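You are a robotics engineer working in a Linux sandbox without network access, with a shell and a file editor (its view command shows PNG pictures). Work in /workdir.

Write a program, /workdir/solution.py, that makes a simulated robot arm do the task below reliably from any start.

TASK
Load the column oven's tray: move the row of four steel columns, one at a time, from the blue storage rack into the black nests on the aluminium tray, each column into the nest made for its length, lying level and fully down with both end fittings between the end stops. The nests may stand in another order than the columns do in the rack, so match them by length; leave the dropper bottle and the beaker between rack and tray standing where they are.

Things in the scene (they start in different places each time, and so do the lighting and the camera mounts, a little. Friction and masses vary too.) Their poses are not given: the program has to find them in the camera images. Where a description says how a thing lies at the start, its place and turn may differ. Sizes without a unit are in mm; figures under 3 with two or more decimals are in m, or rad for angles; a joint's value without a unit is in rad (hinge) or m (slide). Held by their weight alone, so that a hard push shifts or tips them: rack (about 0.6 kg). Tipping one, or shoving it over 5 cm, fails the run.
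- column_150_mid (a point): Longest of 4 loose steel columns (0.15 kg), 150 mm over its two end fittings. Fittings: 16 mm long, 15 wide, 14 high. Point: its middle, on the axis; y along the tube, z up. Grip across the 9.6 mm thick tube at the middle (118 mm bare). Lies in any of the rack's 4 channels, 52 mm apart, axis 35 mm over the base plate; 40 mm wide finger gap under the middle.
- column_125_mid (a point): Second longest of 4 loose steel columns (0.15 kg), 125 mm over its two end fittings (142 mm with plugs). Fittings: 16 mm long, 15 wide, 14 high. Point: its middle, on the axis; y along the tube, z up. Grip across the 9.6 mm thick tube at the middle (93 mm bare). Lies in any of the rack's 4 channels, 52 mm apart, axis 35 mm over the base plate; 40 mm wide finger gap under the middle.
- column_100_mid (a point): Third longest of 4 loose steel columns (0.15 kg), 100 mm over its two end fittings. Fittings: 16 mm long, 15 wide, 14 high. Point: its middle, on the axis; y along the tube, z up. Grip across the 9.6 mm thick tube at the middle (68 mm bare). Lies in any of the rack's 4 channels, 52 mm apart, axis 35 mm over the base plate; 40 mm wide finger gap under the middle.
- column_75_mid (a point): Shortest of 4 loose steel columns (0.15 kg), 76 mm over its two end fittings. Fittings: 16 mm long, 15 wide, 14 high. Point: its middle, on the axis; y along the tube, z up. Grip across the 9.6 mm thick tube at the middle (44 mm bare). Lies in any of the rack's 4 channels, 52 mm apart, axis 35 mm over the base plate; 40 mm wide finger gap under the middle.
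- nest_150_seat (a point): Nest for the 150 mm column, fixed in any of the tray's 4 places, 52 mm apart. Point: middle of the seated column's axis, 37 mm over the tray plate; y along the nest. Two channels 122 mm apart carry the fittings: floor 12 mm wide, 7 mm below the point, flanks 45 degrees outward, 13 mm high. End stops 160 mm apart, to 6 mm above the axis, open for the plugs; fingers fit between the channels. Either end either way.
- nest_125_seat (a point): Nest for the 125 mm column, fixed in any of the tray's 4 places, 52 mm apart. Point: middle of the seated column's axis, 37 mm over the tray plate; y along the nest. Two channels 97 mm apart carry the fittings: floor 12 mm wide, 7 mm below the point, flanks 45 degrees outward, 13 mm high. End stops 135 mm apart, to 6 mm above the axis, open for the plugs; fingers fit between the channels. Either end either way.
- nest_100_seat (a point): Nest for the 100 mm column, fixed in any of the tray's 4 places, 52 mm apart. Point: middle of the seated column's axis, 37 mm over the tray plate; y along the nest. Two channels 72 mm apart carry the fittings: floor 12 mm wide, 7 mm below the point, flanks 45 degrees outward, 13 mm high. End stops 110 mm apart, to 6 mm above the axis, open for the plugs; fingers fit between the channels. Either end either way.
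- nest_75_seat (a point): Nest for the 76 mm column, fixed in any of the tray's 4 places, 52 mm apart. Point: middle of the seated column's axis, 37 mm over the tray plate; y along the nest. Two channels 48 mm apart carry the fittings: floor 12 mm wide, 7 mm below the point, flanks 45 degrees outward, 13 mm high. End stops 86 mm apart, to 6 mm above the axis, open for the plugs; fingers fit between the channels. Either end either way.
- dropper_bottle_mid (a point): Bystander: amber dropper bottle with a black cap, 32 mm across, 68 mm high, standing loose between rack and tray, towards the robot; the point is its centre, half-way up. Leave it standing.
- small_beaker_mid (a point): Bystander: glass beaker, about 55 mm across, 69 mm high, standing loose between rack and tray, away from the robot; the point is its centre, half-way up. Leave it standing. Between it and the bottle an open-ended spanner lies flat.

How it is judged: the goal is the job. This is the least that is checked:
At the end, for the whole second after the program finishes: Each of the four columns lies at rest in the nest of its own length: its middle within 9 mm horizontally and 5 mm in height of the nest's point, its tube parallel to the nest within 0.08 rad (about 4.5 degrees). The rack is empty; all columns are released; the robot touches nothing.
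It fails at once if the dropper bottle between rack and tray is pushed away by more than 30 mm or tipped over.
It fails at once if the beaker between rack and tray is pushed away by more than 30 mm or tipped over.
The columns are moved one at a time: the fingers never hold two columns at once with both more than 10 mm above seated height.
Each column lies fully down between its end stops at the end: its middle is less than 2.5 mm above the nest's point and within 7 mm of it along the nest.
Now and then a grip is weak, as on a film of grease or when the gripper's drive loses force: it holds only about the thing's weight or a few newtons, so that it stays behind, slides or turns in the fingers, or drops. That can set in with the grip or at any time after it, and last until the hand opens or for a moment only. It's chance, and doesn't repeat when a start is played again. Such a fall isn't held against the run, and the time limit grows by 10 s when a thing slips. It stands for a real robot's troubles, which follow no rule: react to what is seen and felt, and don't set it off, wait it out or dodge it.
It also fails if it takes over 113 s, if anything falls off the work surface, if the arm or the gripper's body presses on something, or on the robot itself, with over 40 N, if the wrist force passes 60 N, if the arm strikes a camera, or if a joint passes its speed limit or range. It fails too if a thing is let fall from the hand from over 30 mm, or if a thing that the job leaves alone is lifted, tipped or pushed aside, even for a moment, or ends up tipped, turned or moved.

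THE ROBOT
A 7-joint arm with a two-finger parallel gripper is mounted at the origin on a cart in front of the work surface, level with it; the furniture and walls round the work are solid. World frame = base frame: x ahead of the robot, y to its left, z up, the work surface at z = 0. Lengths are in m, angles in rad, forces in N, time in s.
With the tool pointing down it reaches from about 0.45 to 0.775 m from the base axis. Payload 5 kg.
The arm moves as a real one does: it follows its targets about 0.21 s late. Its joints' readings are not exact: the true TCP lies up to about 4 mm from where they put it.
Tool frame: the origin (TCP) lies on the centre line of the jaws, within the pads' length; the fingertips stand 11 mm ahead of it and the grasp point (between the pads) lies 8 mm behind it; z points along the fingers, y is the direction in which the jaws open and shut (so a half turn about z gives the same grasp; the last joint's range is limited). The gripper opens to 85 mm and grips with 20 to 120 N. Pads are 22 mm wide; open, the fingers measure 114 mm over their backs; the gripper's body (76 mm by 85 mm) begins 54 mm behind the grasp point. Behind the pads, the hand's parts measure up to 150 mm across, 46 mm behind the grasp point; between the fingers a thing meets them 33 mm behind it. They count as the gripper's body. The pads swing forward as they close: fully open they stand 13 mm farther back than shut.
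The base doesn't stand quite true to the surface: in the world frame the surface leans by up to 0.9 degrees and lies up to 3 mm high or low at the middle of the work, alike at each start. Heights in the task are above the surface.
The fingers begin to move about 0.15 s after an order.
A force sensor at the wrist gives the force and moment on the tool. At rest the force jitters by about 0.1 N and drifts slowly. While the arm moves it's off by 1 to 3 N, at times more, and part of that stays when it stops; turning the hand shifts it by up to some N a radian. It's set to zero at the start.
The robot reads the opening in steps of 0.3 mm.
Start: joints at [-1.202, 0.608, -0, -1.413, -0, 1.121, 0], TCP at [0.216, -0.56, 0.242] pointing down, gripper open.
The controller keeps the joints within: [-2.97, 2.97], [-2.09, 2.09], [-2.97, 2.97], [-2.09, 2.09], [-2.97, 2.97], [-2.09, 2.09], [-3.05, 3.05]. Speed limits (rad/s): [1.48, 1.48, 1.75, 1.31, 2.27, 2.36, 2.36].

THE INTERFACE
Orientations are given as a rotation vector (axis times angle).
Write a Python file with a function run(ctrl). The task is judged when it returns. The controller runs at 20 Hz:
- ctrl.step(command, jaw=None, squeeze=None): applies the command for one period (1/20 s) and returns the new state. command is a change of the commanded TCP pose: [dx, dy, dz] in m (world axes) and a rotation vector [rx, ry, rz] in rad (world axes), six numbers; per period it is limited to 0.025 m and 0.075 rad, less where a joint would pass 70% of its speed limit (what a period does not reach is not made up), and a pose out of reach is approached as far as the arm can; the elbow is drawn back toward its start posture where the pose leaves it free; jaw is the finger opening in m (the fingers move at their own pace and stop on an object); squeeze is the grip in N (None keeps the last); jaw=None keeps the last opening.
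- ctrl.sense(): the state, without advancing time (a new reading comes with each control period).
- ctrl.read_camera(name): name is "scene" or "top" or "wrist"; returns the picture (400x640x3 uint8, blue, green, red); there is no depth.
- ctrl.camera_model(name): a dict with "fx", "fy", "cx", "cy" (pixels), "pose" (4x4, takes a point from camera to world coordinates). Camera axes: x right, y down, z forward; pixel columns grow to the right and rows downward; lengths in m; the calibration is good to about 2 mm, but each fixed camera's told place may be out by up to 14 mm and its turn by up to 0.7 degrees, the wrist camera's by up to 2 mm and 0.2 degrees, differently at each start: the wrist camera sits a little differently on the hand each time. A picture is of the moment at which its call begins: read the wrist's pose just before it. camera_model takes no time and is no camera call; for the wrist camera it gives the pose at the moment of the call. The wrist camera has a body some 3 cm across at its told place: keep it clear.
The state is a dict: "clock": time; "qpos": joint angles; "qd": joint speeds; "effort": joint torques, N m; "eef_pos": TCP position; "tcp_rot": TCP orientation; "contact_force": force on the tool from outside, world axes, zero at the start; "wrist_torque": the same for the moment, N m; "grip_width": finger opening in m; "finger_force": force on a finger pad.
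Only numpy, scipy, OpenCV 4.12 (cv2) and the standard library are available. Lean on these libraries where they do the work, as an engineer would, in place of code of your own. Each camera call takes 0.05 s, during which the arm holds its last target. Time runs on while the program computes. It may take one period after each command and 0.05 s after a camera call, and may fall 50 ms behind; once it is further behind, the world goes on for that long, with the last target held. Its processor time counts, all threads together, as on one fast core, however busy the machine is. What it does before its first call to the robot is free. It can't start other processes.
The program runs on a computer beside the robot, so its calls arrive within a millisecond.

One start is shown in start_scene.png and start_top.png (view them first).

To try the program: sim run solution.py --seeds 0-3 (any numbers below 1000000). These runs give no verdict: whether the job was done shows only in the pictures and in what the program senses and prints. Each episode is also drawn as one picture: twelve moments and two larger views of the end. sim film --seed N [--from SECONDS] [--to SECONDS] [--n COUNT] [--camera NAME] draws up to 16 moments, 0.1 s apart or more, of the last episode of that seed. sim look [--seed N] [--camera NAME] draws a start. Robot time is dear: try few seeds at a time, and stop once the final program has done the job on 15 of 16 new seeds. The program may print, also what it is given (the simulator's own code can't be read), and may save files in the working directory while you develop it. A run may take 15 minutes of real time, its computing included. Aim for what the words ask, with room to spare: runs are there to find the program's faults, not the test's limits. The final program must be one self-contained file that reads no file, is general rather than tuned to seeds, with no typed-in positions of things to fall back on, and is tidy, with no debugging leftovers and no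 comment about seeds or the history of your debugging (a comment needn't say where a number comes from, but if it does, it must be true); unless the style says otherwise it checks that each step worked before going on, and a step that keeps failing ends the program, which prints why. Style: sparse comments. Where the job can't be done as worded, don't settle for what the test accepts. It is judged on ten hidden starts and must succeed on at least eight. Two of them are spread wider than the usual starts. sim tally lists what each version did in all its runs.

View /workdir/start_scene.png

View /workdir/start_top.png

```bash
cd /workdir; ls -la; sim --help; sim run --help; sim look --help; nproc
```

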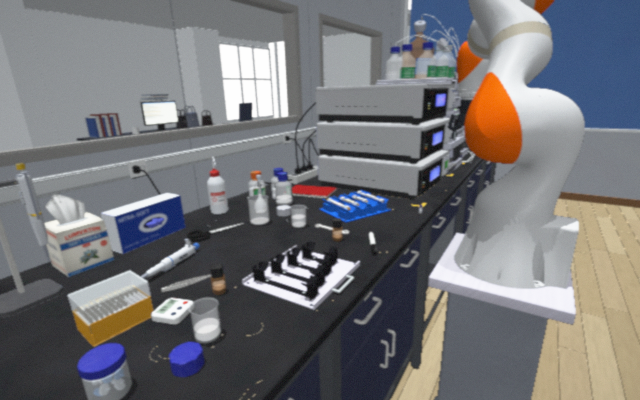

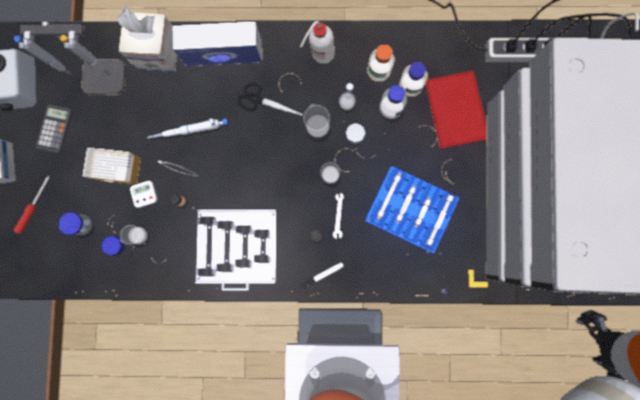

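```text
total 808
drwxr-xr-x  3 agent agent   4096 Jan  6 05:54 .
drwxr-xr-x 23 root  root    4096 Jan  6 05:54 ..
drwxr-xr-x  2 agent agent   4096 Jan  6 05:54 pics
-rw-r--r--  1 agent agent 403413 Jan  1  1970 start_scene.png
-rw-r--r--  1 agent agent 407404 Jan  1  1970 start_top.png
usage: sim [-h] {run,look,film,tally} ...

positional arguments:
  {run,look,film,tally}

options:
  -h, --help            show this help message and exit
usage: sim run [-h] [--seeds SEEDS] [--film] program

positional arguments:
  program

options:
  -h, --help     show this help message and exit
  --seeds SEEDS
  --film
usage: sim look [-h] [--seed SEED] [--camera CAMERA]

options:
  -h, --help       show this help message and exit
  --seed SEED
  --camera CAMERA
4
```

```bash
cd /workdir; mkdir -p d; cat > p0.py <<'E'
import numpy as np, cv2, pickle, time
def run(ctrl):
    out={'s':ctrl.sense()}
    for n in ('scene','top','wrist'):
        m=ctrl.camera_model(n); out[n]=(m,ctrl.read_camera(n))
        print(n,m)
    print(out['s'])
    pickle.dump(out,open('d/p0_%d.pkl'%(time.time()*1000),'wb'))
E
time sim run p0.py --seeds 0; for s in 1 2 3 4 5 6; do sim look --seed $s --camera top; done; ls d pics; python3 -c "import cv2,scipy;print(cv2.__version__)"
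```

```text
seed 0: ran (1.45 s)
  peaks (forces smoothed over 0.04 s; joint_speed as a share of its limit): {'wrist_N': 0.02, 'joint_speed': 0.0}
  printed:
    scene {'fx': 345.2895340226726, 'fy': 345.2895340226726, 'cx': 319.95358389491986, 'cy': 202.47685133515228, 'pose': array([[-0.85942092, -0.14107341,  0.49142036, -0.02839726],
           [-0.51037505,  0.29352883, -0.80830572,  0.92516912],
           [-0.0302156 , -0.94548354, -0.32426516,  0.4315797 ],
           [ 0.        ,  0.        ,  0.        ,  1.        ]])}
    top {'fx': 478.2491404250767, 'fy': 478.2491404250767, 'cx': 323.98973141142, 'cy': 203.59856346236063, 'pose': array([[-0.00302388, -0.99362903,  0.1126597 ,  0.41940943],
           [-0.99996824,  0.0038353 ,  0.00698633,  0.04001528],
           [-0.00737391, -0.11263499, -0.99360907,  1.38260098],
           [ 0.        ,  0.        ,  0.        ,  1.        ]])}
    wrist {'fx': 278.0725313150076, 'fy': 278.0725313150076, 'cx': 318.0565487236386, 'cy': 200.81831111937862, 'pose': array([[-9.32699674e-01, -3.44290953e-01, -1.07401388e-01,
             2.31866691e-01],
           [-3.60653820e-01,  8.90691968e-01,  2.76760980e-01,
            -6.35470787e-01],
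           [ 3.75251841e-04,  2.96869596e-01, -9.54917956e-01,
             3.73585440e-01],
           [ 0.00000000e+00,  0.00000000e+00,  0.00000000e+00,
             1.00000000e+00]])}
    {'clock': 0.0, 'qpos': array([-1.20200757e+00,  6.07795958e-01,  1.47121412e-05, -1.41319682e+00,
           -2.04999004e-08,  1.12057919e+00,  1.44398688e-05]), 'qd': array([-1.28691605e-03, -2.25865763e-05, -5.41980446e-04,  1.86531925e-04,
            4.86896799e-04,  7.60782743e-04,  3.84342306e-04]), 'effort': array([-3.03850066e-01, -5.80837967e+01, -5.30893857e-01,  2.40238415e+01,
           -6.47791140e-01, -2.77089323e-02,  9.31373496e-03]), 'eef_pos': array([ 0.21629763, -0.55965175,  0.24232467]), 'tcp_rot': array([ 2.59108037e+00, -1.77647878e+00,  3.42443582e-05]), 'contact_force': array([0., 0., 0.]), 'wrist_torque': array([-0.00136607, -0.00088362, -0.00205479]), 'finger_force': 0.0, 'grip_width': 0.08526399999999999}
1 run
picture: /workdir/pics/look_1.png
picture: /workdir/pics/look_2.png
picture: /workdir/pics/look_3.png
picture: /workdir/pics/look_4.png
picture: /workdir/pics/look_5.png
picture: /workdir/pics/look_6.png
d:
p0_1799214884560.pkl

pics:
look_1.png
look_2.png
look_3.png
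look_4.png
look_5.png
look_6.png
4.12.0

real	0m17.701s
user	0m0.035s
sys	0m0.019s
```

```bash
cd /workdir; python3 -c "
import cv2,numpy as np,glob,pickle
I=[cv2.imread('pics/look_%d.png'%i) for i in range(1,7)]
print(I[0].shape)
cv2.imwrite('d/m.png',np.vstack([np.hstack(I[i:i+2]) for i in (0,2,4)]))
d=pickle.load(open(glob.glob('d/p0*')[0],'rb'));cv2.imwrite('d/w.png',np.vstack([d['wrist'][1],d['top'][1]]))"
```

View /workdir/d/m.png

View /workdir/d/w.png

```text
(400, 640, 3)
```

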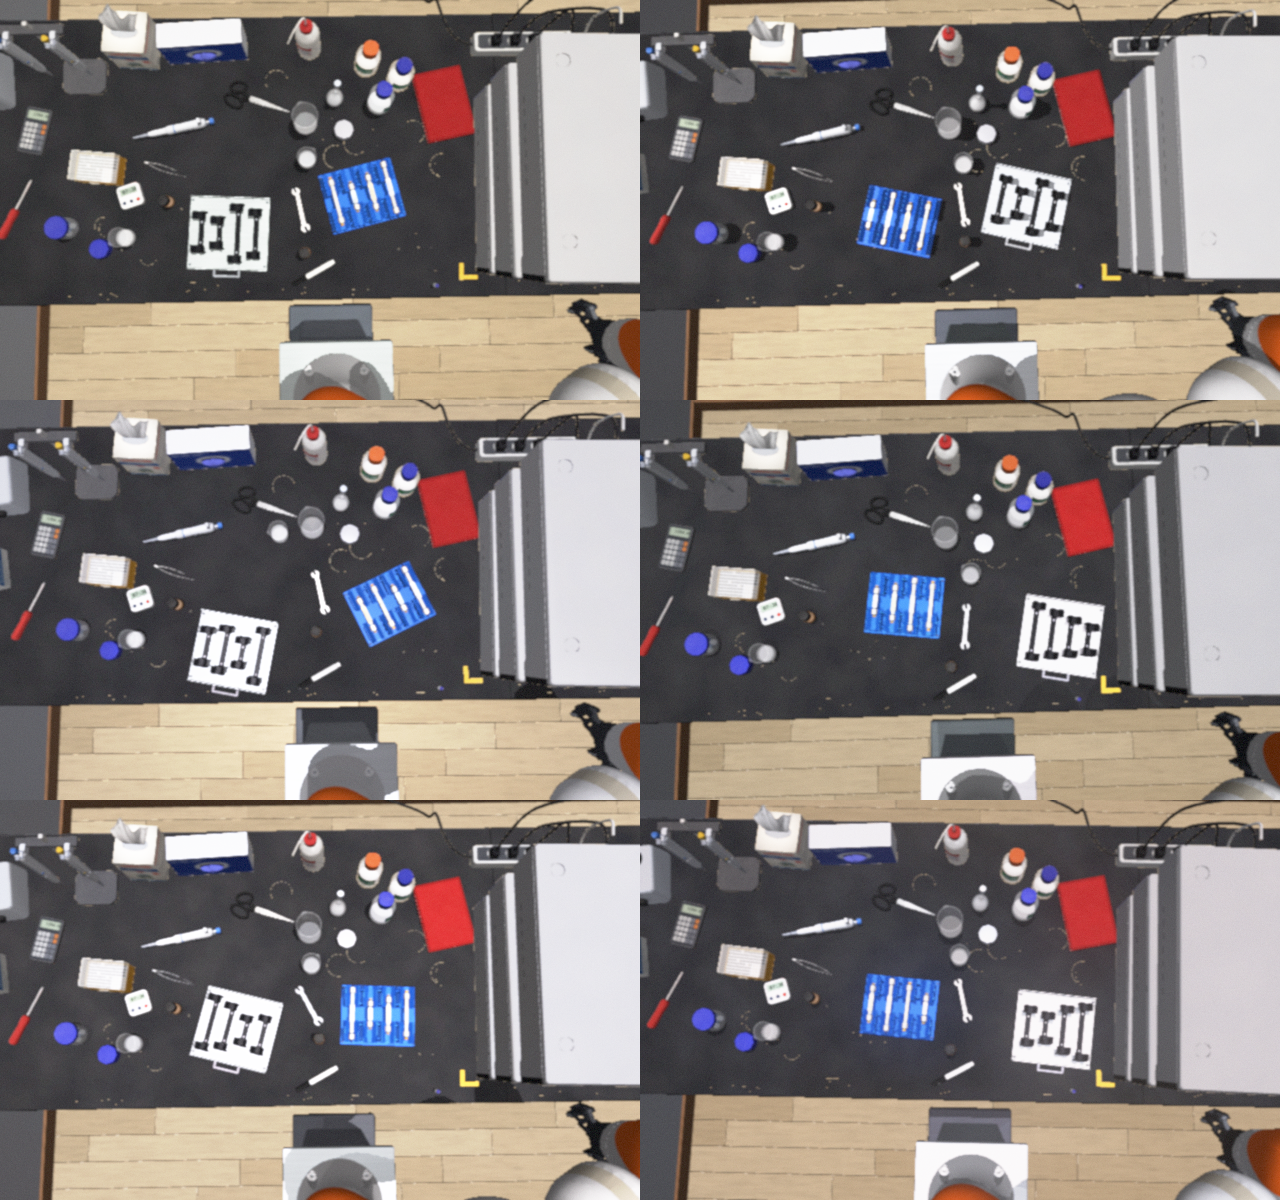

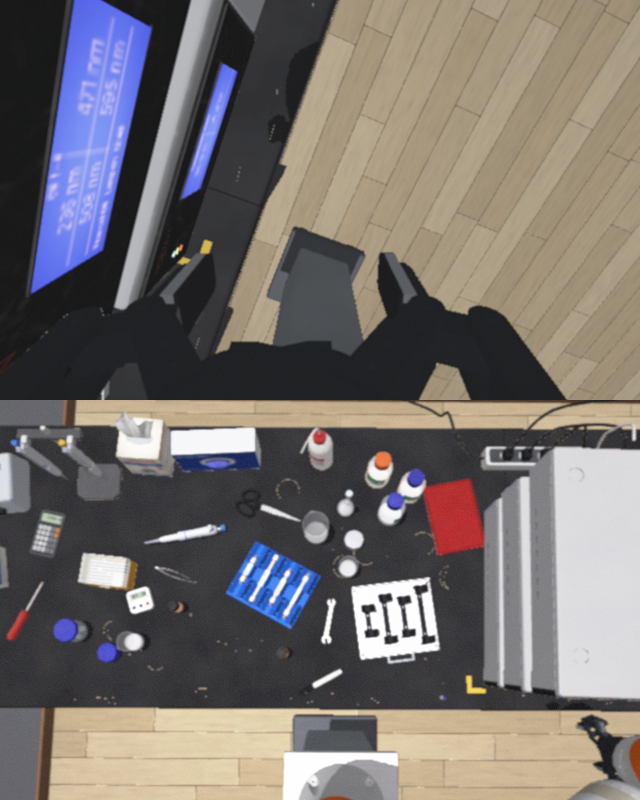

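```bash
cd /workdir; cat > p1.py <<'E'
import numpy as np, cv2, pickle, time
from scipy.spatial.transform import Rotation as Rot
def down(yaw): return Rot.from_euler('z',yaw)*Rot.from_euler('x',np.pi)
def back(m,uv,z):
    uv=np.atleast_2d(uv).astype(float);T=m['pose']
    d=np.c_[(uv[:,0]-m['cx'])/m['fx'],(uv[:,1]-m['cy'])/m['fy'],np.ones(len(uv))]@T[:3,:3].T
    return T[:3,3]+d*((z-T[2,3])/d[:,2])[:,None]
def rects(m,mask):
    o=[]
    for c in cv2.findContours(mask,cv2.RETR_EXTERNAL,cv2.CHAIN_APPROX_NONE)[0]:
        if cv2.contourArea(c)<1500: continue
        p=back(m,c[:,0],0.01)[:,:2]
        r=cv2.minAreaRect((p*1000).astype('f'))
        if 350<r[0][0]<780 and abs(r[0][1])<450 and min(r[1])>150 and max(r[1])<270: o.append(r)
    return o
def run(ctrl):
    def move(p,yaw,v=.25):
        s=ctrl.sense();d=np.array(p)-s['eef_pos'];r=(down(yaw)*Rot.from_rotvec(s['tcp_rot']).inv()).as_rotvec()
        n=int(max(np.linalg.norm(d)/v,np.linalg.norm(r)/1.,.3)*20*1.5)
        t=np.linspace(0,1,n+1);
        for k in np.diff(3*t*t-2*t**3): ctrl.step(np.r_[d,r]*k)
        for i in range(12):
            s=ctrl.step(np.zeros(6))
            if i in(4,7,11): print(i,np.round((s['eef_pos']-p)*1000,1),end=' ')
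        print(s['clock'],s['qpos'].round(2),s['contact_force'].round(1))
    out=[]
    def snap(n,tag):
        m=ctrl.camera_model(n); out.append((tag,m,ctrl.read_camera(n),ctrl.sense()));return out[-1][1:3]
    m,im=snap('top','top');h=cv2.cvtColor(im,cv2.COLOR_BGR2HSV)
    k=np.ones((5,5),'u1')
    R=rects(m,cv2.morphologyEx(cv2.inRange(h,(98,130,70),(118,255,255)),cv2.MORPH_CLOSE,k))
    T=rects(m,cv2.morphologyEx(cv2.morphologyEx(cv2.inRange(h,(0,0,160),(180,50,255)),cv2.MORPH_CLOSE,k[:2,:2]),cv2.MORPH_OPEN,k[:3,:3]))
    print(R,T)
    move([.16,-.35,.33],-1.14);move([.33,-.2,.33],-.55)
    for tag,r in(('rack',R[0]),('tray',T[0])):
        c=np.array(r[0])/1000;yaw=np.radians((r[2]+45)%90-45);u=np.array([np.cos(yaw),np.sin(yaw)]);w=np.array([-u[1],u[0]])
        print(tag,c,yaw)
        for a,b,z in((-.03,0,.2),(-.03,0,.12),(-.03,.05,.12),(-.03,-.05,.12),(0,-.026,.09)):
            move([*(c+a*u+b*w),z],yaw);snap('wrist',tag)
        move([*c,.2],yaw)
        for i in range(20): s=ctrl.step(np.zeros(6),jaw=.035);print(round(s['grip_width'],4),end=' ')
    snap('top','top')
    pickle.dump(out,open('d/p1_%d.pkl'%(time.time()*1000),'wb'))
E
time sim run p1.py --seeds 0; python3 -c "
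import cv2,numpy as np,glob,pickle
d=pickle.load(open(sorted(glob.glob('d/p1*'))[-1],'rb'));I=[x[2] for x in d]
cv2.imwrite('d/m.png',np.vstack([np.hstack([I[i],I[i+5]]) for i in (1,2,3,5)]))"
```

View /workdir/d/m.png

```text
seed 0: ran (25.52 s, 0.07 s of it while the program computed)
  peaks (forces smoothed over 0.04 s; joint_speed as a share of its limit): {'wrist_N': 1.87, 'joint_speed': 0.51}
  printed:
    [((632.0228881835938, 197.8657989501953), (222.30213928222656, 180.99842834472656), 60.854759216308594)] [((527.8112182617188, -155.74301147460938), (218.61288452148438, 229.21388244628906), 6.95997428894043)]
    4 [ 0.5 -1.8 -0.6] 7 [ 0.1 -0.5 -0.2] 11 [ 0.  -0.1 -0. ] 2.05 [-1.16  0.04  0.02 -1.94 -0.    1.16 -0.  ] [ 0.2  0.1 -0.4]
    4 [-1.5 -1.4  0. ] 7 [-0.4 -0.3  0. ] 11 [-0.1  0.   0. ] 4.0 [-0.79  0.05  0.25 -1.94 -0.01  1.16  0.02] [-0.8  0.1 -0.2]
    rack [0.63202289 0.1978658 ] -0.5086804129619474
    4 [-0.5 -0.8  0.2] 7 [-0.1 -0.2  0. ] 11 [ 0.  0. -0.] 7.65 [ 0.24  0.75  0.17 -1.29 -0.13  1.11  0.93] [-0.3 -0.2 -0.2]
    4 [-0.   0.1  4.1] 7 [0. 0. 1.] 11 [0.  0.  0.2] 8.75 [ 0.27  0.85  0.11 -1.34 -0.1   0.96  0.91] [-0.3  0.1 -0. ]
    4 [-1.2 -2.3 -0.1] 7 [-0.3 -0.6 -0.1] 11 [-0.  -0.1 -0.1] 9.85 [ 0.35  0.93  0.07 -1.18 -0.06  1.04  0.93] [-0.5 -0.3  0.1]
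    4 [2.2 3.4 0.1] 7 [0.6 0.9 0. ] 11 [0.1 0.2 0. ] 11.05 [ 0.25  0.78  0.04 -1.47 -0.04  0.89  0.82] [-0.2  0.3 -0.2]
    4 [-2.1 -0.4  1.6] 7 [-0.6 -0.2  0.4] 11 [-0.1 -0.1  0. ] 12.15 [ 0.26  0.89  0.03 -1.34 -0.03  0.91  0.8 ] [-0.2 -0.  -0.2]
    4 [-0.1 -0.6 -3.5] 7 [ 0.  -0.2 -0.9] 11 [ 0.  -0.  -0.2] 13.45 [ 0.29  0.79  0.02 -1.21 -0.02  1.14  0.82] [-0.9  0.1  0. ]
    0.0853 0.0853 0.0853 0.0797 0.0733 0.0663 0.059 0.0517 0.0441 0.0365 0.035 0.035 0.035 0.035 0.035 0.035 0.035 0.035 0.035 0.035 tray [ 0.52781122 -0.15574301] 0.12147446719616166
    4 [0.5 1.2 0. ] 7 [ 0.1  0.3 -0. ] 11 [0. 0. 0.] 17.3 [-0.35  0.5   0.05 -1.71 -0.03  0.93 -0.41] [-0.7 -0.2  0. ]
    4 [ 0.  -0.   4.2] 7 [-0.  -0.   1.1] 11 [-0.  -0.   0.2] 18.4 [-0.33  0.63  0.03 -1.75 -0.03  0.76 -0.41] [-0.6 -0.4  0. ]
    4 [ 0.4 -2.5 -0.1] 7 [ 0.1 -0.7 -0.1] 11 [ 0.  -0.1 -0.1] 19.5 [-0.24  0.6   0.03 -1.81 -0.02  0.73 -0.32] [-0.7 -0.2 -0.2]
    4 [-0.4  4.  -0. ] 7 [-0.1  1.1  0. ] 11 [-0.   0.2  0. ] 20.7 [-0.4   0.67  0.01 -1.68 -0.01  0.79 -0.51] [-0.3  0.  -0.4]
    4 [-1.4 -1.5  1.6] 7 [-0.4 -0.5  0.4] 11 [-0.1 -0.2  0.1] 21.8 [-0.34  0.75  0.01 -1.63 -0.01  0.76 -0.44] [-0.5 -0.  -0.2]
    4 [ 0.4 -0.9 -3.4] 7 [ 0.1 -0.2 -0.9] 11 [ 0.1 -0.  -0.2] 23.1 [-0.29  0.56  0.01 -1.62 -0.01  0.96 -0.4 ] [-0.7 -0.2 -0. ]
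    0.035 0.035 0.035 0.035 0.035 0.035 0.035 0.035 0.035 0.035 0.035 0.035 0.035 0.035 0.035 0.035 0.035 0.035 0.035 0.035 
seed 0 drawn, picture: /workdir/pics/film_2_0.png
1 run

real	1m7.101s
user	0m0.070s
sys	0m0.019s
```

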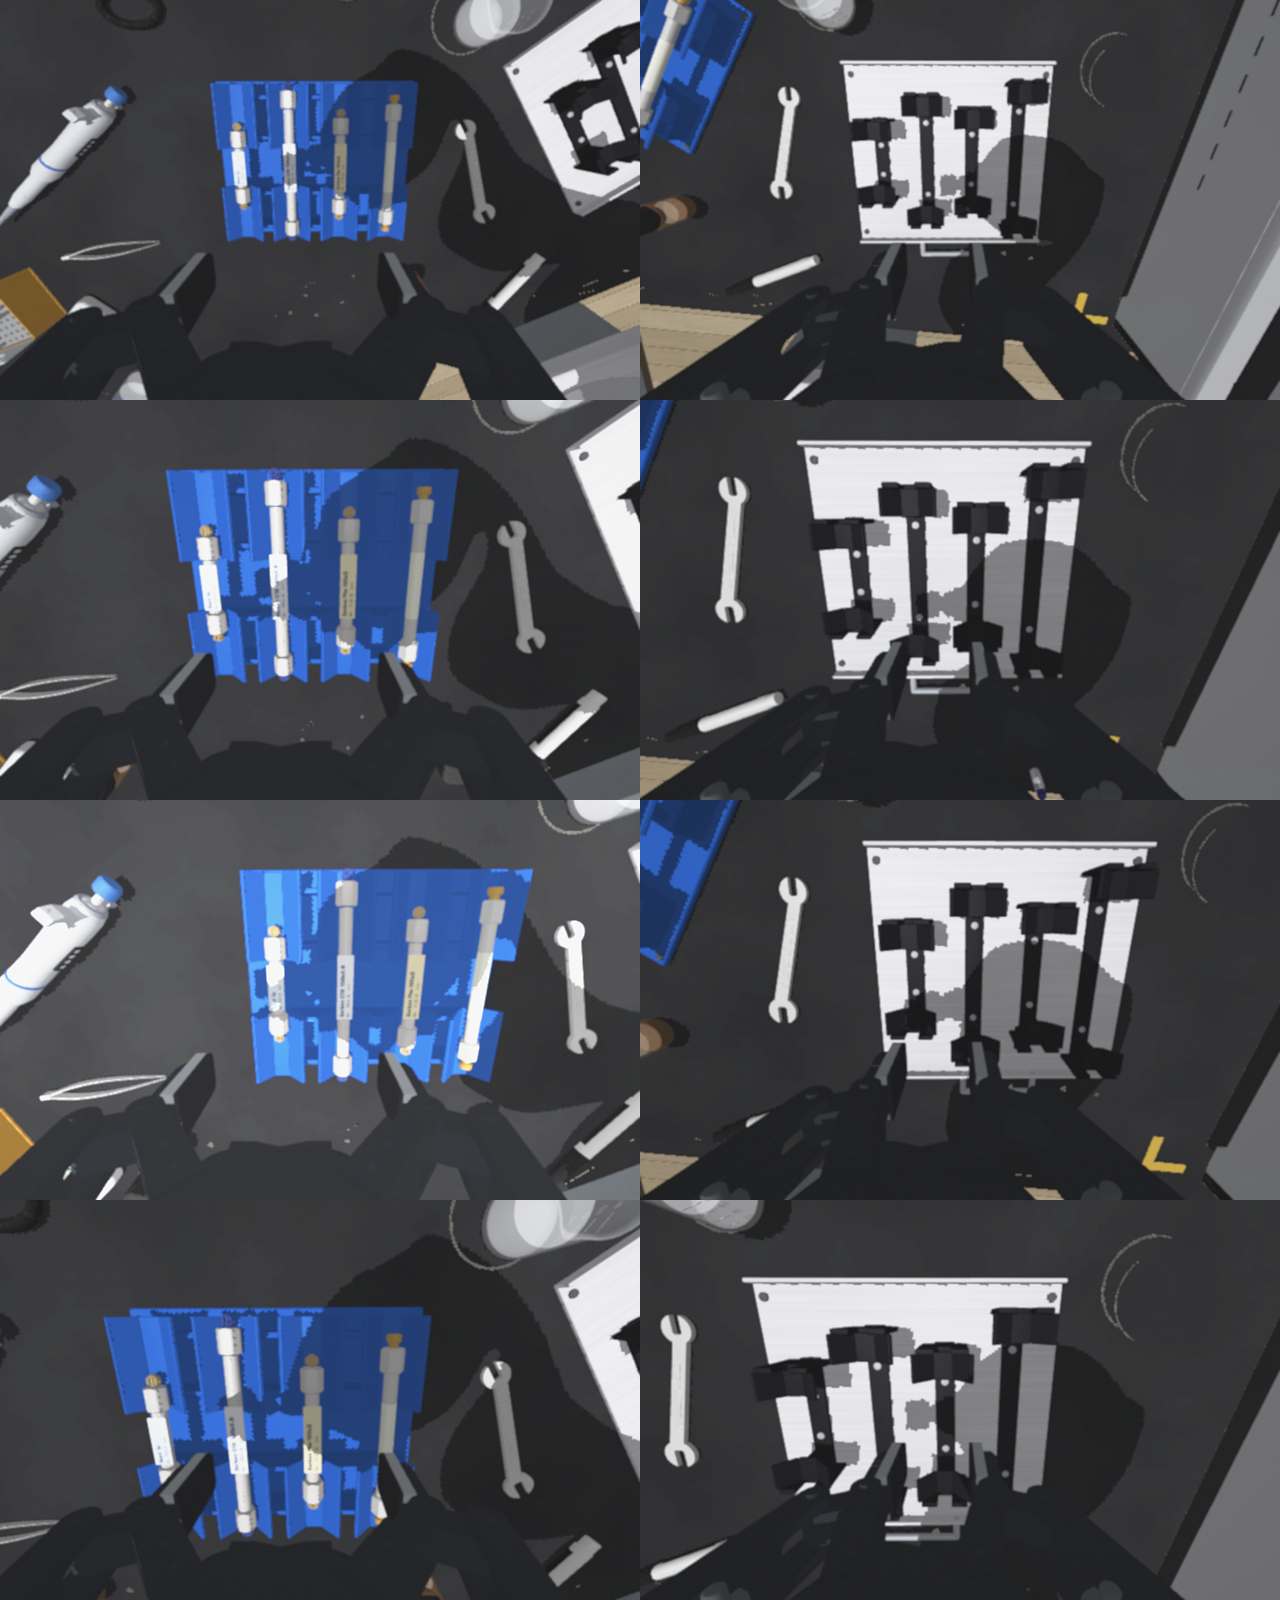

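```bash
cd /workdir; cat > u.py <<'E'
import cv2,numpy as np,glob,pickle
from scipy.spatial.transform import Rotation as Rot
def proj(m,P):
    T=m['pose'];q=(np.asarray(P)-T[:3,3])@T[:3,:3]
    return np.stack([m['fx']*q[...,0]/q[...,2]+m['cx'],m['fy']*q[...,1]/q[...,2]+m['cy']],-1)
def ortho(m,im,c,yaw,z,h=.13,res=.0004):
    g=np.arange(h,-h,-res);a,b=np.meshgrid(g,g,indexing='ij')
    P=np.stack([c[0]+a*np.cos(yaw)-b*np.sin(yaw),c[1]+a*np.sin(yaw)+b*np.cos(yaw),0*a+z],-1)
    return cv2.remap(im,proj(m,P).astype('f'),None,cv2.INTER_CUBIC)
E
python3 -c "
from u import *
d=pickle.load(open(sorted(glob.glob('d/p1*'))[-1],'rb'))
s=d[1][3];R=Rot.from_rotvec(s['tcp_rot']).as_matrix();print(R.T@(d[1][1]['pose'][:3,3]-s['eef_pos']),R.T@d[1][1]['pose'][:3,:3])
g=lambda im:(255*(im/255.)**.55).astype('u1')
z=lambda im:cv2.resize(im,None,fx=4,fy=4,interpolation=cv2.INTER_CUBIC)
cv2.imwrite('d/m.png',np.vstack([z(g(d[7][2][30:300,140:470])),z(g(d[10][2][70:330,110:440]))]))
cv2.imwrite('d/w.png',np.vstack([z(d[2][2][60:300,150:480]),z(d[5][2][100:350,100:430])]))
"
```

View /workdir/d/m.png

View /workdir/d/w.png

```text
[ 0.07633057  0.01281049 -0.13126793] [[ 2.03695872e-04 -9.54917287e-01 -2.96871916e-01]
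 [ 9.99999911e-01  8.47844972e-05  4.13422978e-04]
 [-3.69614612e-04 -2.96871973e-01  9.54917219e-01]]
```

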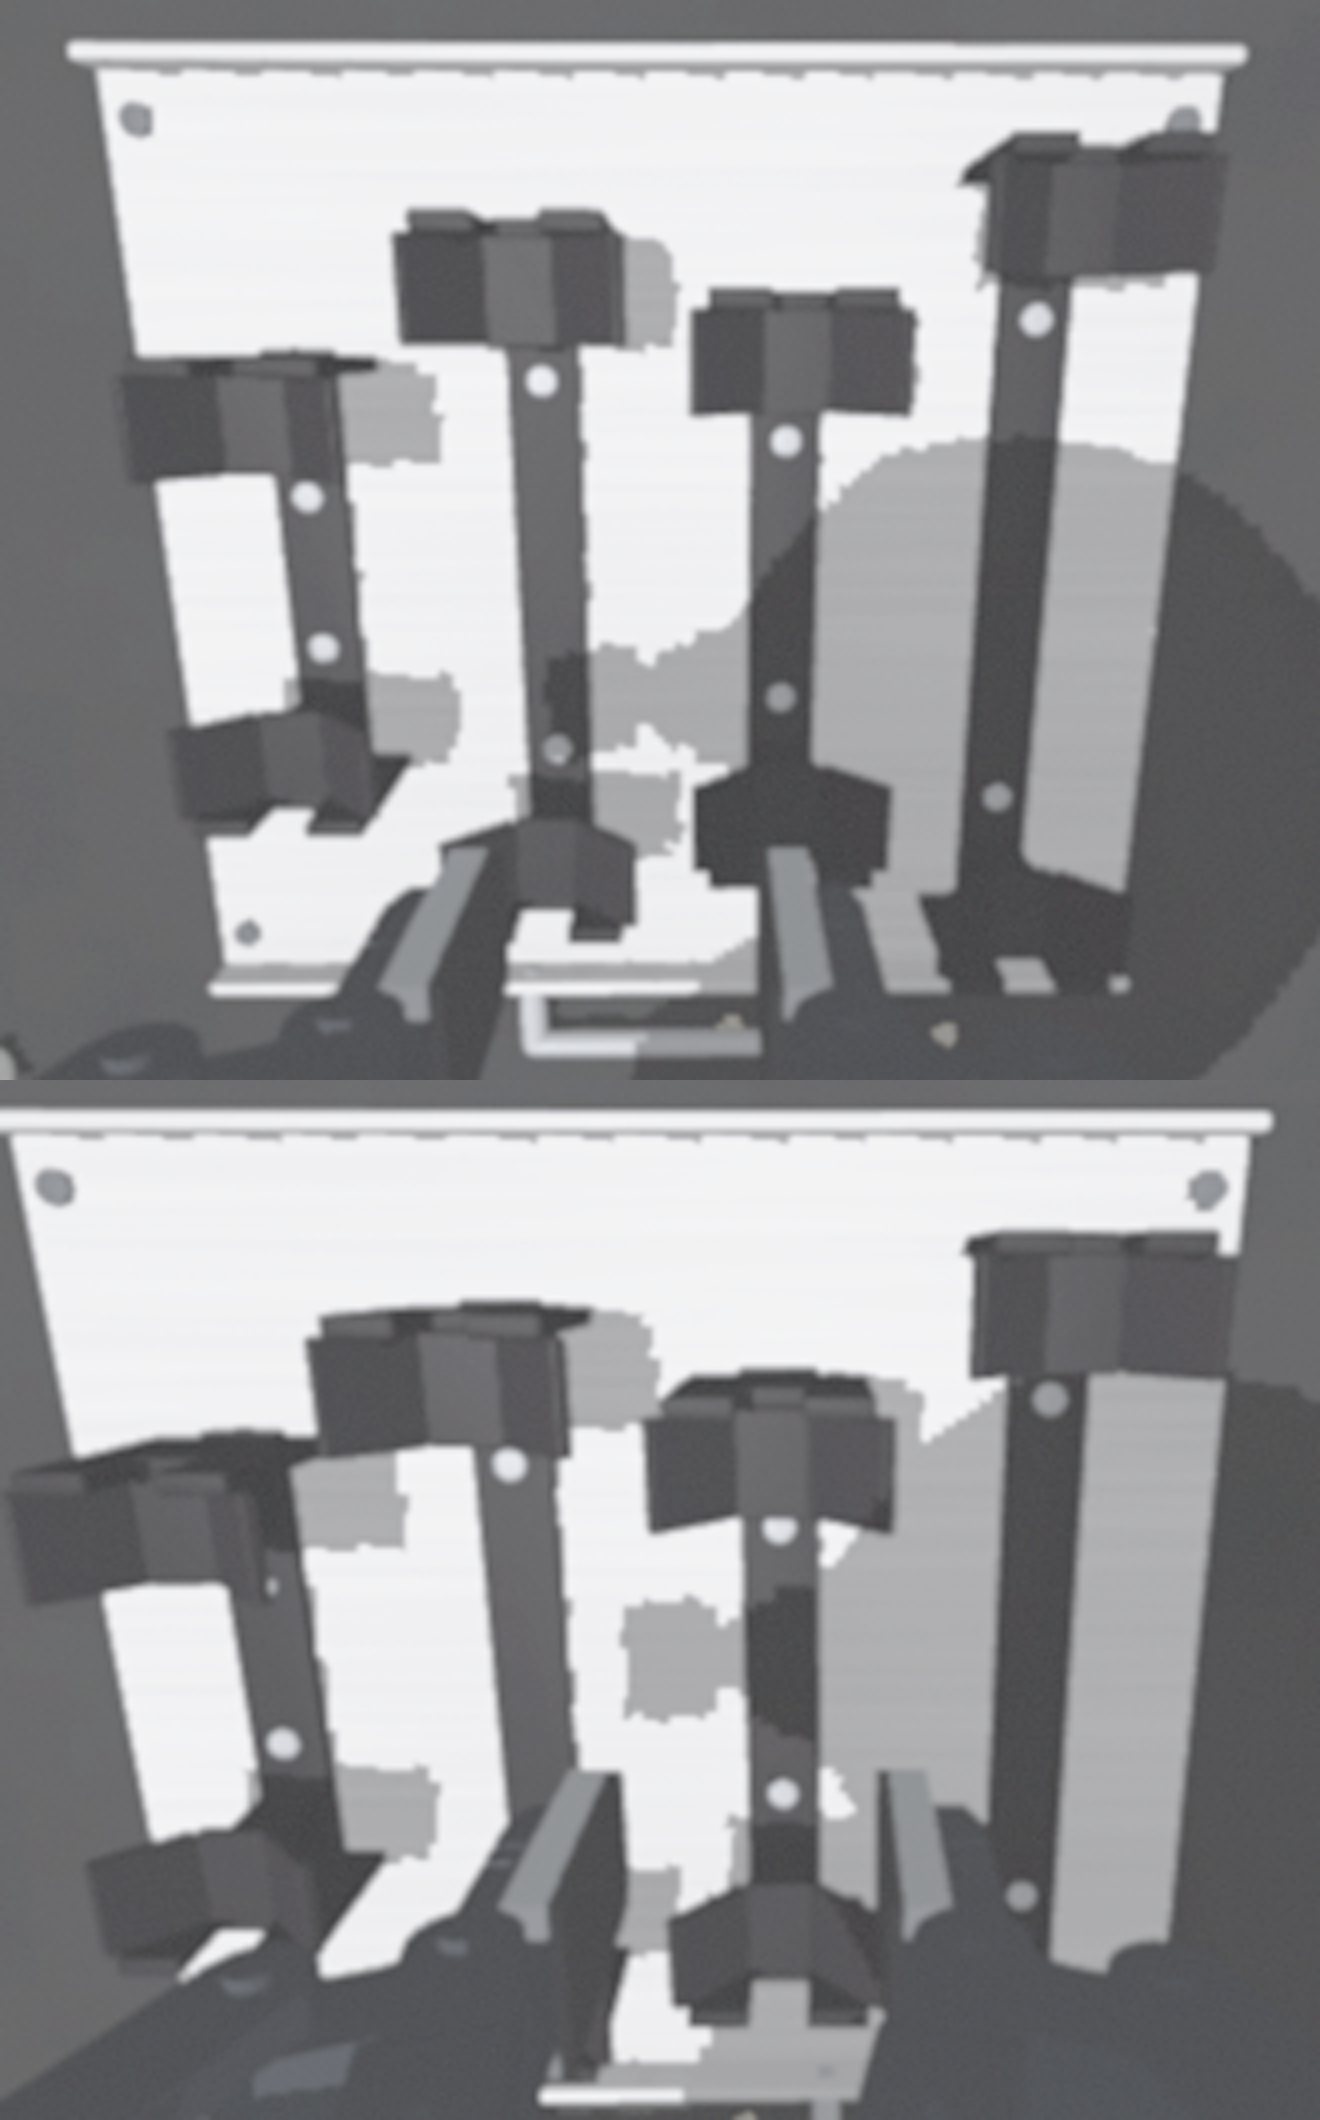

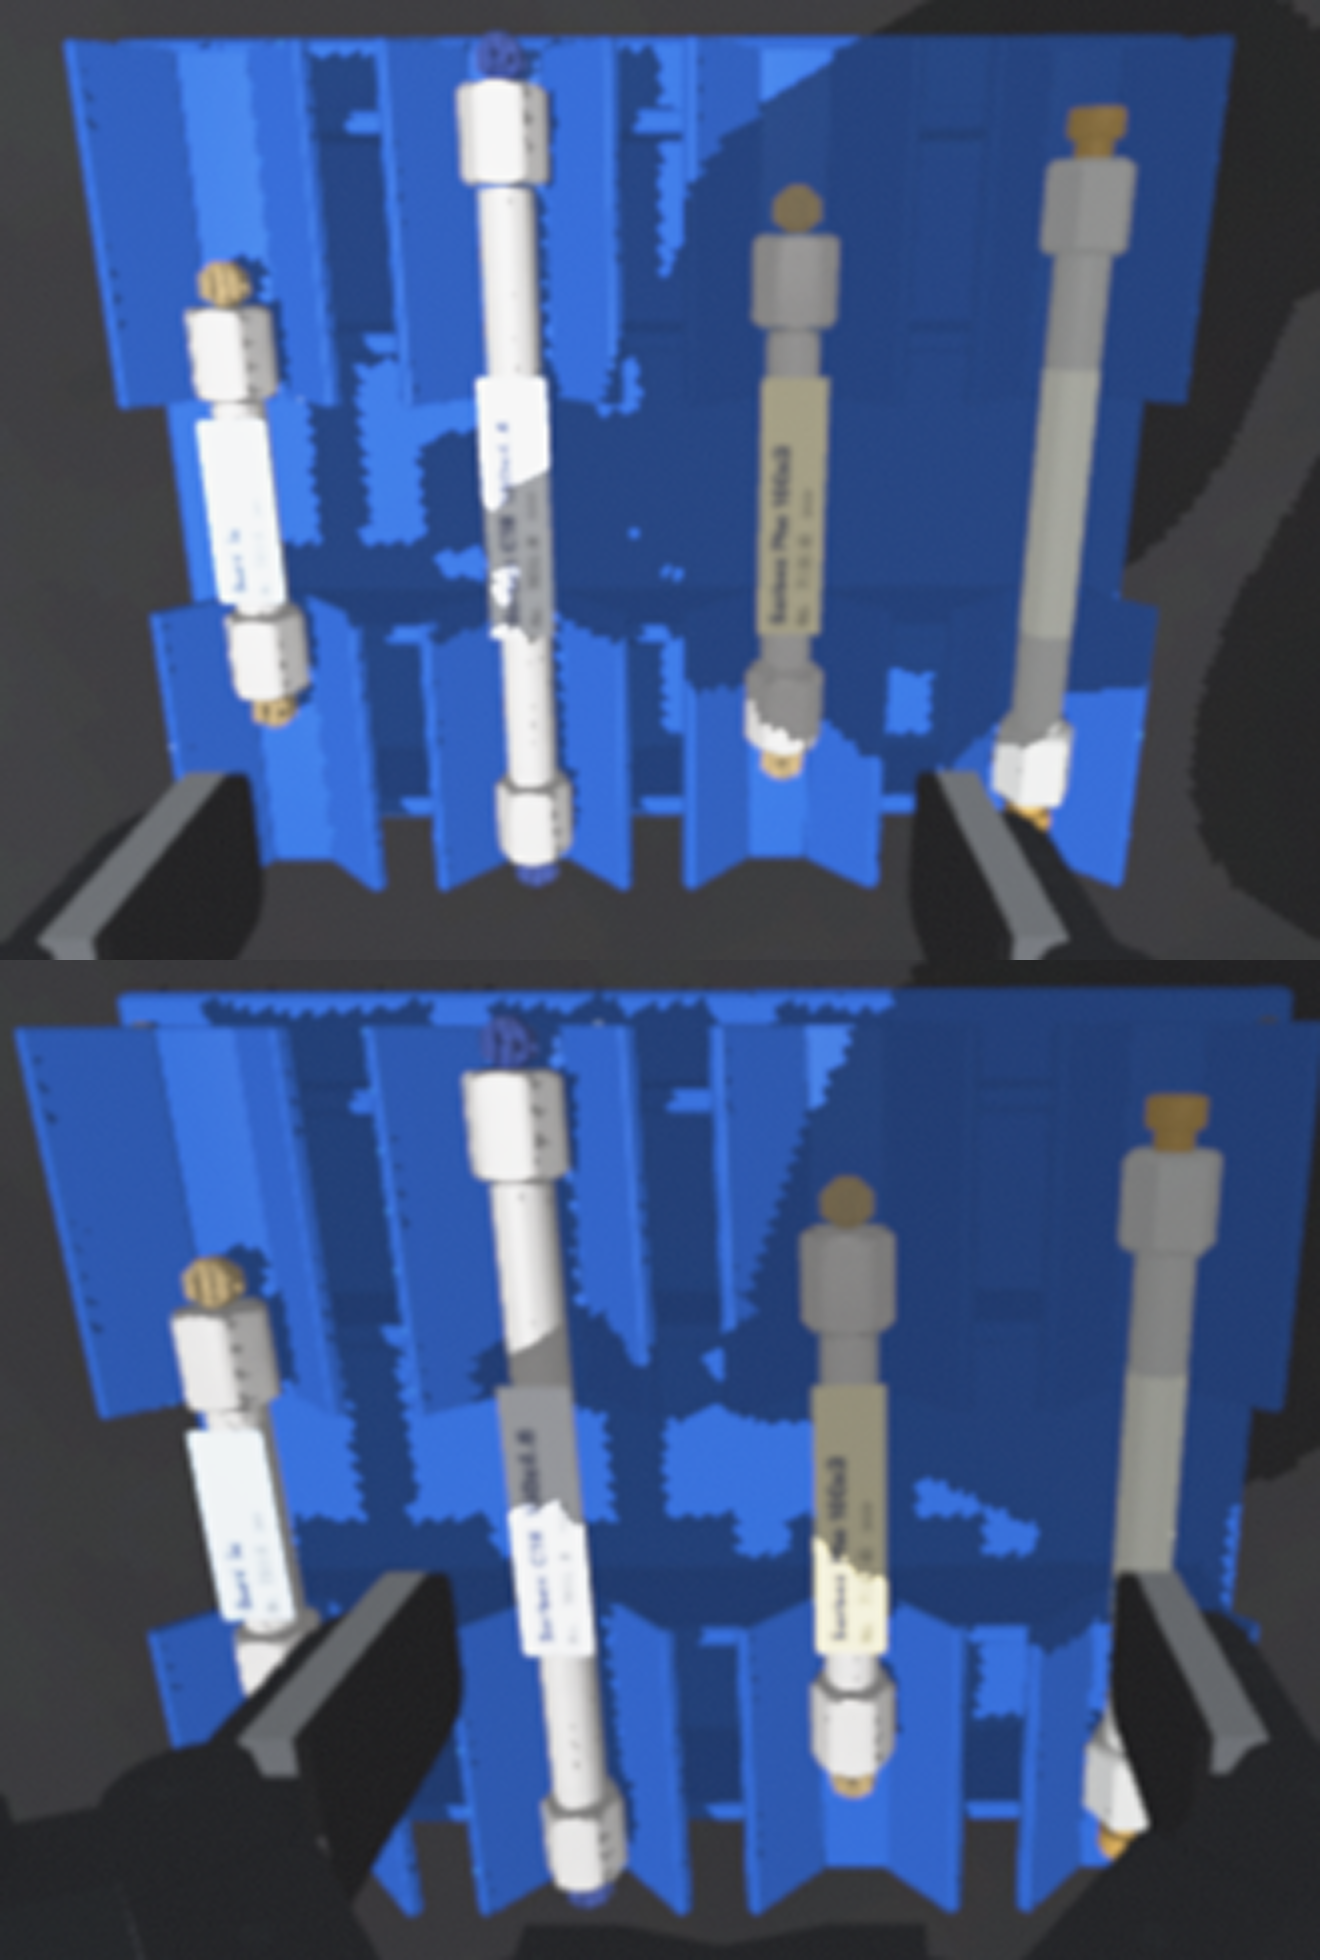

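```bash
cd /workdir; cat > a1.py <<'E'
from u import *
from p1 import back
from scipy.optimize import least_squares
from scipy import ndimage as ni
np.set_printoptions(precision=2,suppress=True,linewidth=150)
d=pickle.load(open(sorted(glob.glob('d/p1*'))[-1],'rb'))
def dots(im):
    g=cv2.cvtColor(im,cv2.COLOR_BGR2GRAY).astype('f');g=cv2.GaussianBlur(g,(0,0),.7)
    o=cv2.morphologyEx(g,cv2.MORPH_OPEN,cv2.getStructuringElement(cv2.MORPH_ELLIPSE,(13,13)))
    n,l,st,c=cv2.connectedComponentsWithStats((g>1.9*o+8).astype('u1'))
    return c[(st[:,4]>12)&(st[:,4]<130)&(abs(st[:,2]-st[:,3])<4)]
uv=np.array([[307,497],[323,648],[541,381],[557,748],[786,441],[780,696],[1037,319],[997,797]])/4+[140,30]
P0=back(d[7][1],uv,.008);D={i:dots(d[i][2]) for i in range(6,10)};Q=[]
for p in P0:
    ob=[]
    for i in D:
        e=np.linalg.norm(D[i]-proj(d[i][1],p),axis=1)
        if e.min()<4:ob.append((d[i][1],D[i][e.argmin()]))
    r=least_squares(lambda x:np.concatenate([proj(m,x)-q for m,q in ob]),p);print(r.x*1000,r.fun);Q.append(r.x*1000)
Q=np.array(Q).reshape(4,2,3);print(np.linalg.norm(Q[:,0]-Q[:,1],axis=1),Q.mean(1),np.linalg.norm(np.diff(Q.mean(1),axis=0),axis=1))
c=Q.mean((0,1))/1000
g=lambda im:(255*(im/255.)**.6).astype('u1')
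cv2.imwrite('d/m.png',np.vstack([np.hstack([ortho(*d[i][1:3],(.632,.198),-.5087,.040) for i in (1,3,4)]),np.hstack([g(ortho(*d[i][1:3],c,.1215,z)) for i,z in ((6,.004),(7,.034),(7,.047))])]))
# column height by sweep
for z in np.arange(.034,.05,.002):
    M=[]
    for i in (2,3,4):
        o=ortho(*d[i][1:3],(.632,.198),-.5087,z).astype('f')[130:420,90:560];M.append((o[...,2]/(o[...,0]+1)>.7)*1.)
    print(z,np.var(M,0).mean())
E
python3 a1.py
```

View /workdir/d/m.png

```text
[532.18 -79.43   9.19] [ 0.14 -0.22 -0.01  0.08 -0.09 -0.11 -0.01  0.2 ]
[498.45 -83.36   8.81] [ 0.04 -0.24 -0.1   0.15 -0.   -0.13  0.07  0.17]
[ 562.57 -127.82    8.7 ] [ 0.04 -0.22 -0.03  0.14 -0.01 -0.27  0.01  0.3 ]
[ 480.57 -137.89    9.32] [ 0.25 -0.05 -0.2  -0.4  -0.02  0.18  0.03  0.26]
[ 556.6  -180.74    8.52] [ 0.2  -0.45 -0.01 -0.06 -0.08  0.27 -0.06  0.12]
[ 498.76 -187.87    7.1 ] [ 0.16 -0.32  0.05  0.12 -0.13 -0.19 -0.04  0.32]
[ 587.38 -229.21    7.2 ] [ 0.2  -0.27 -0.01  0.09 -0.04 -0.15 -0.1   0.26]
[ 480.28 -242.32    6.88] [ 0.22 -0.44 -0.13  0.04 -0.08 -0.03  0.04  0.33]
[ 33.96  82.62  58.29 107.9 ] [[ 515.32  -81.4     9.  ]
 [ 521.57 -132.86    9.01]
 [ 527.68 -184.3     7.81]
 [ 533.83 -235.76    7.04]] [51.84 51.82 51.83]
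0.034 0.03587674247982392
0.036000000000000004 0.030522540148365536
0.038000000000000006 0.025034645797668544
0.04000000000000001 0.01955327300888563
0.04200000000000001 0.015389255726746556
0.04400000000000001 0.014176245210727969
0.04600000000000001 0.01674737099535339
0.048000000000000015 0.02274231678486998
```

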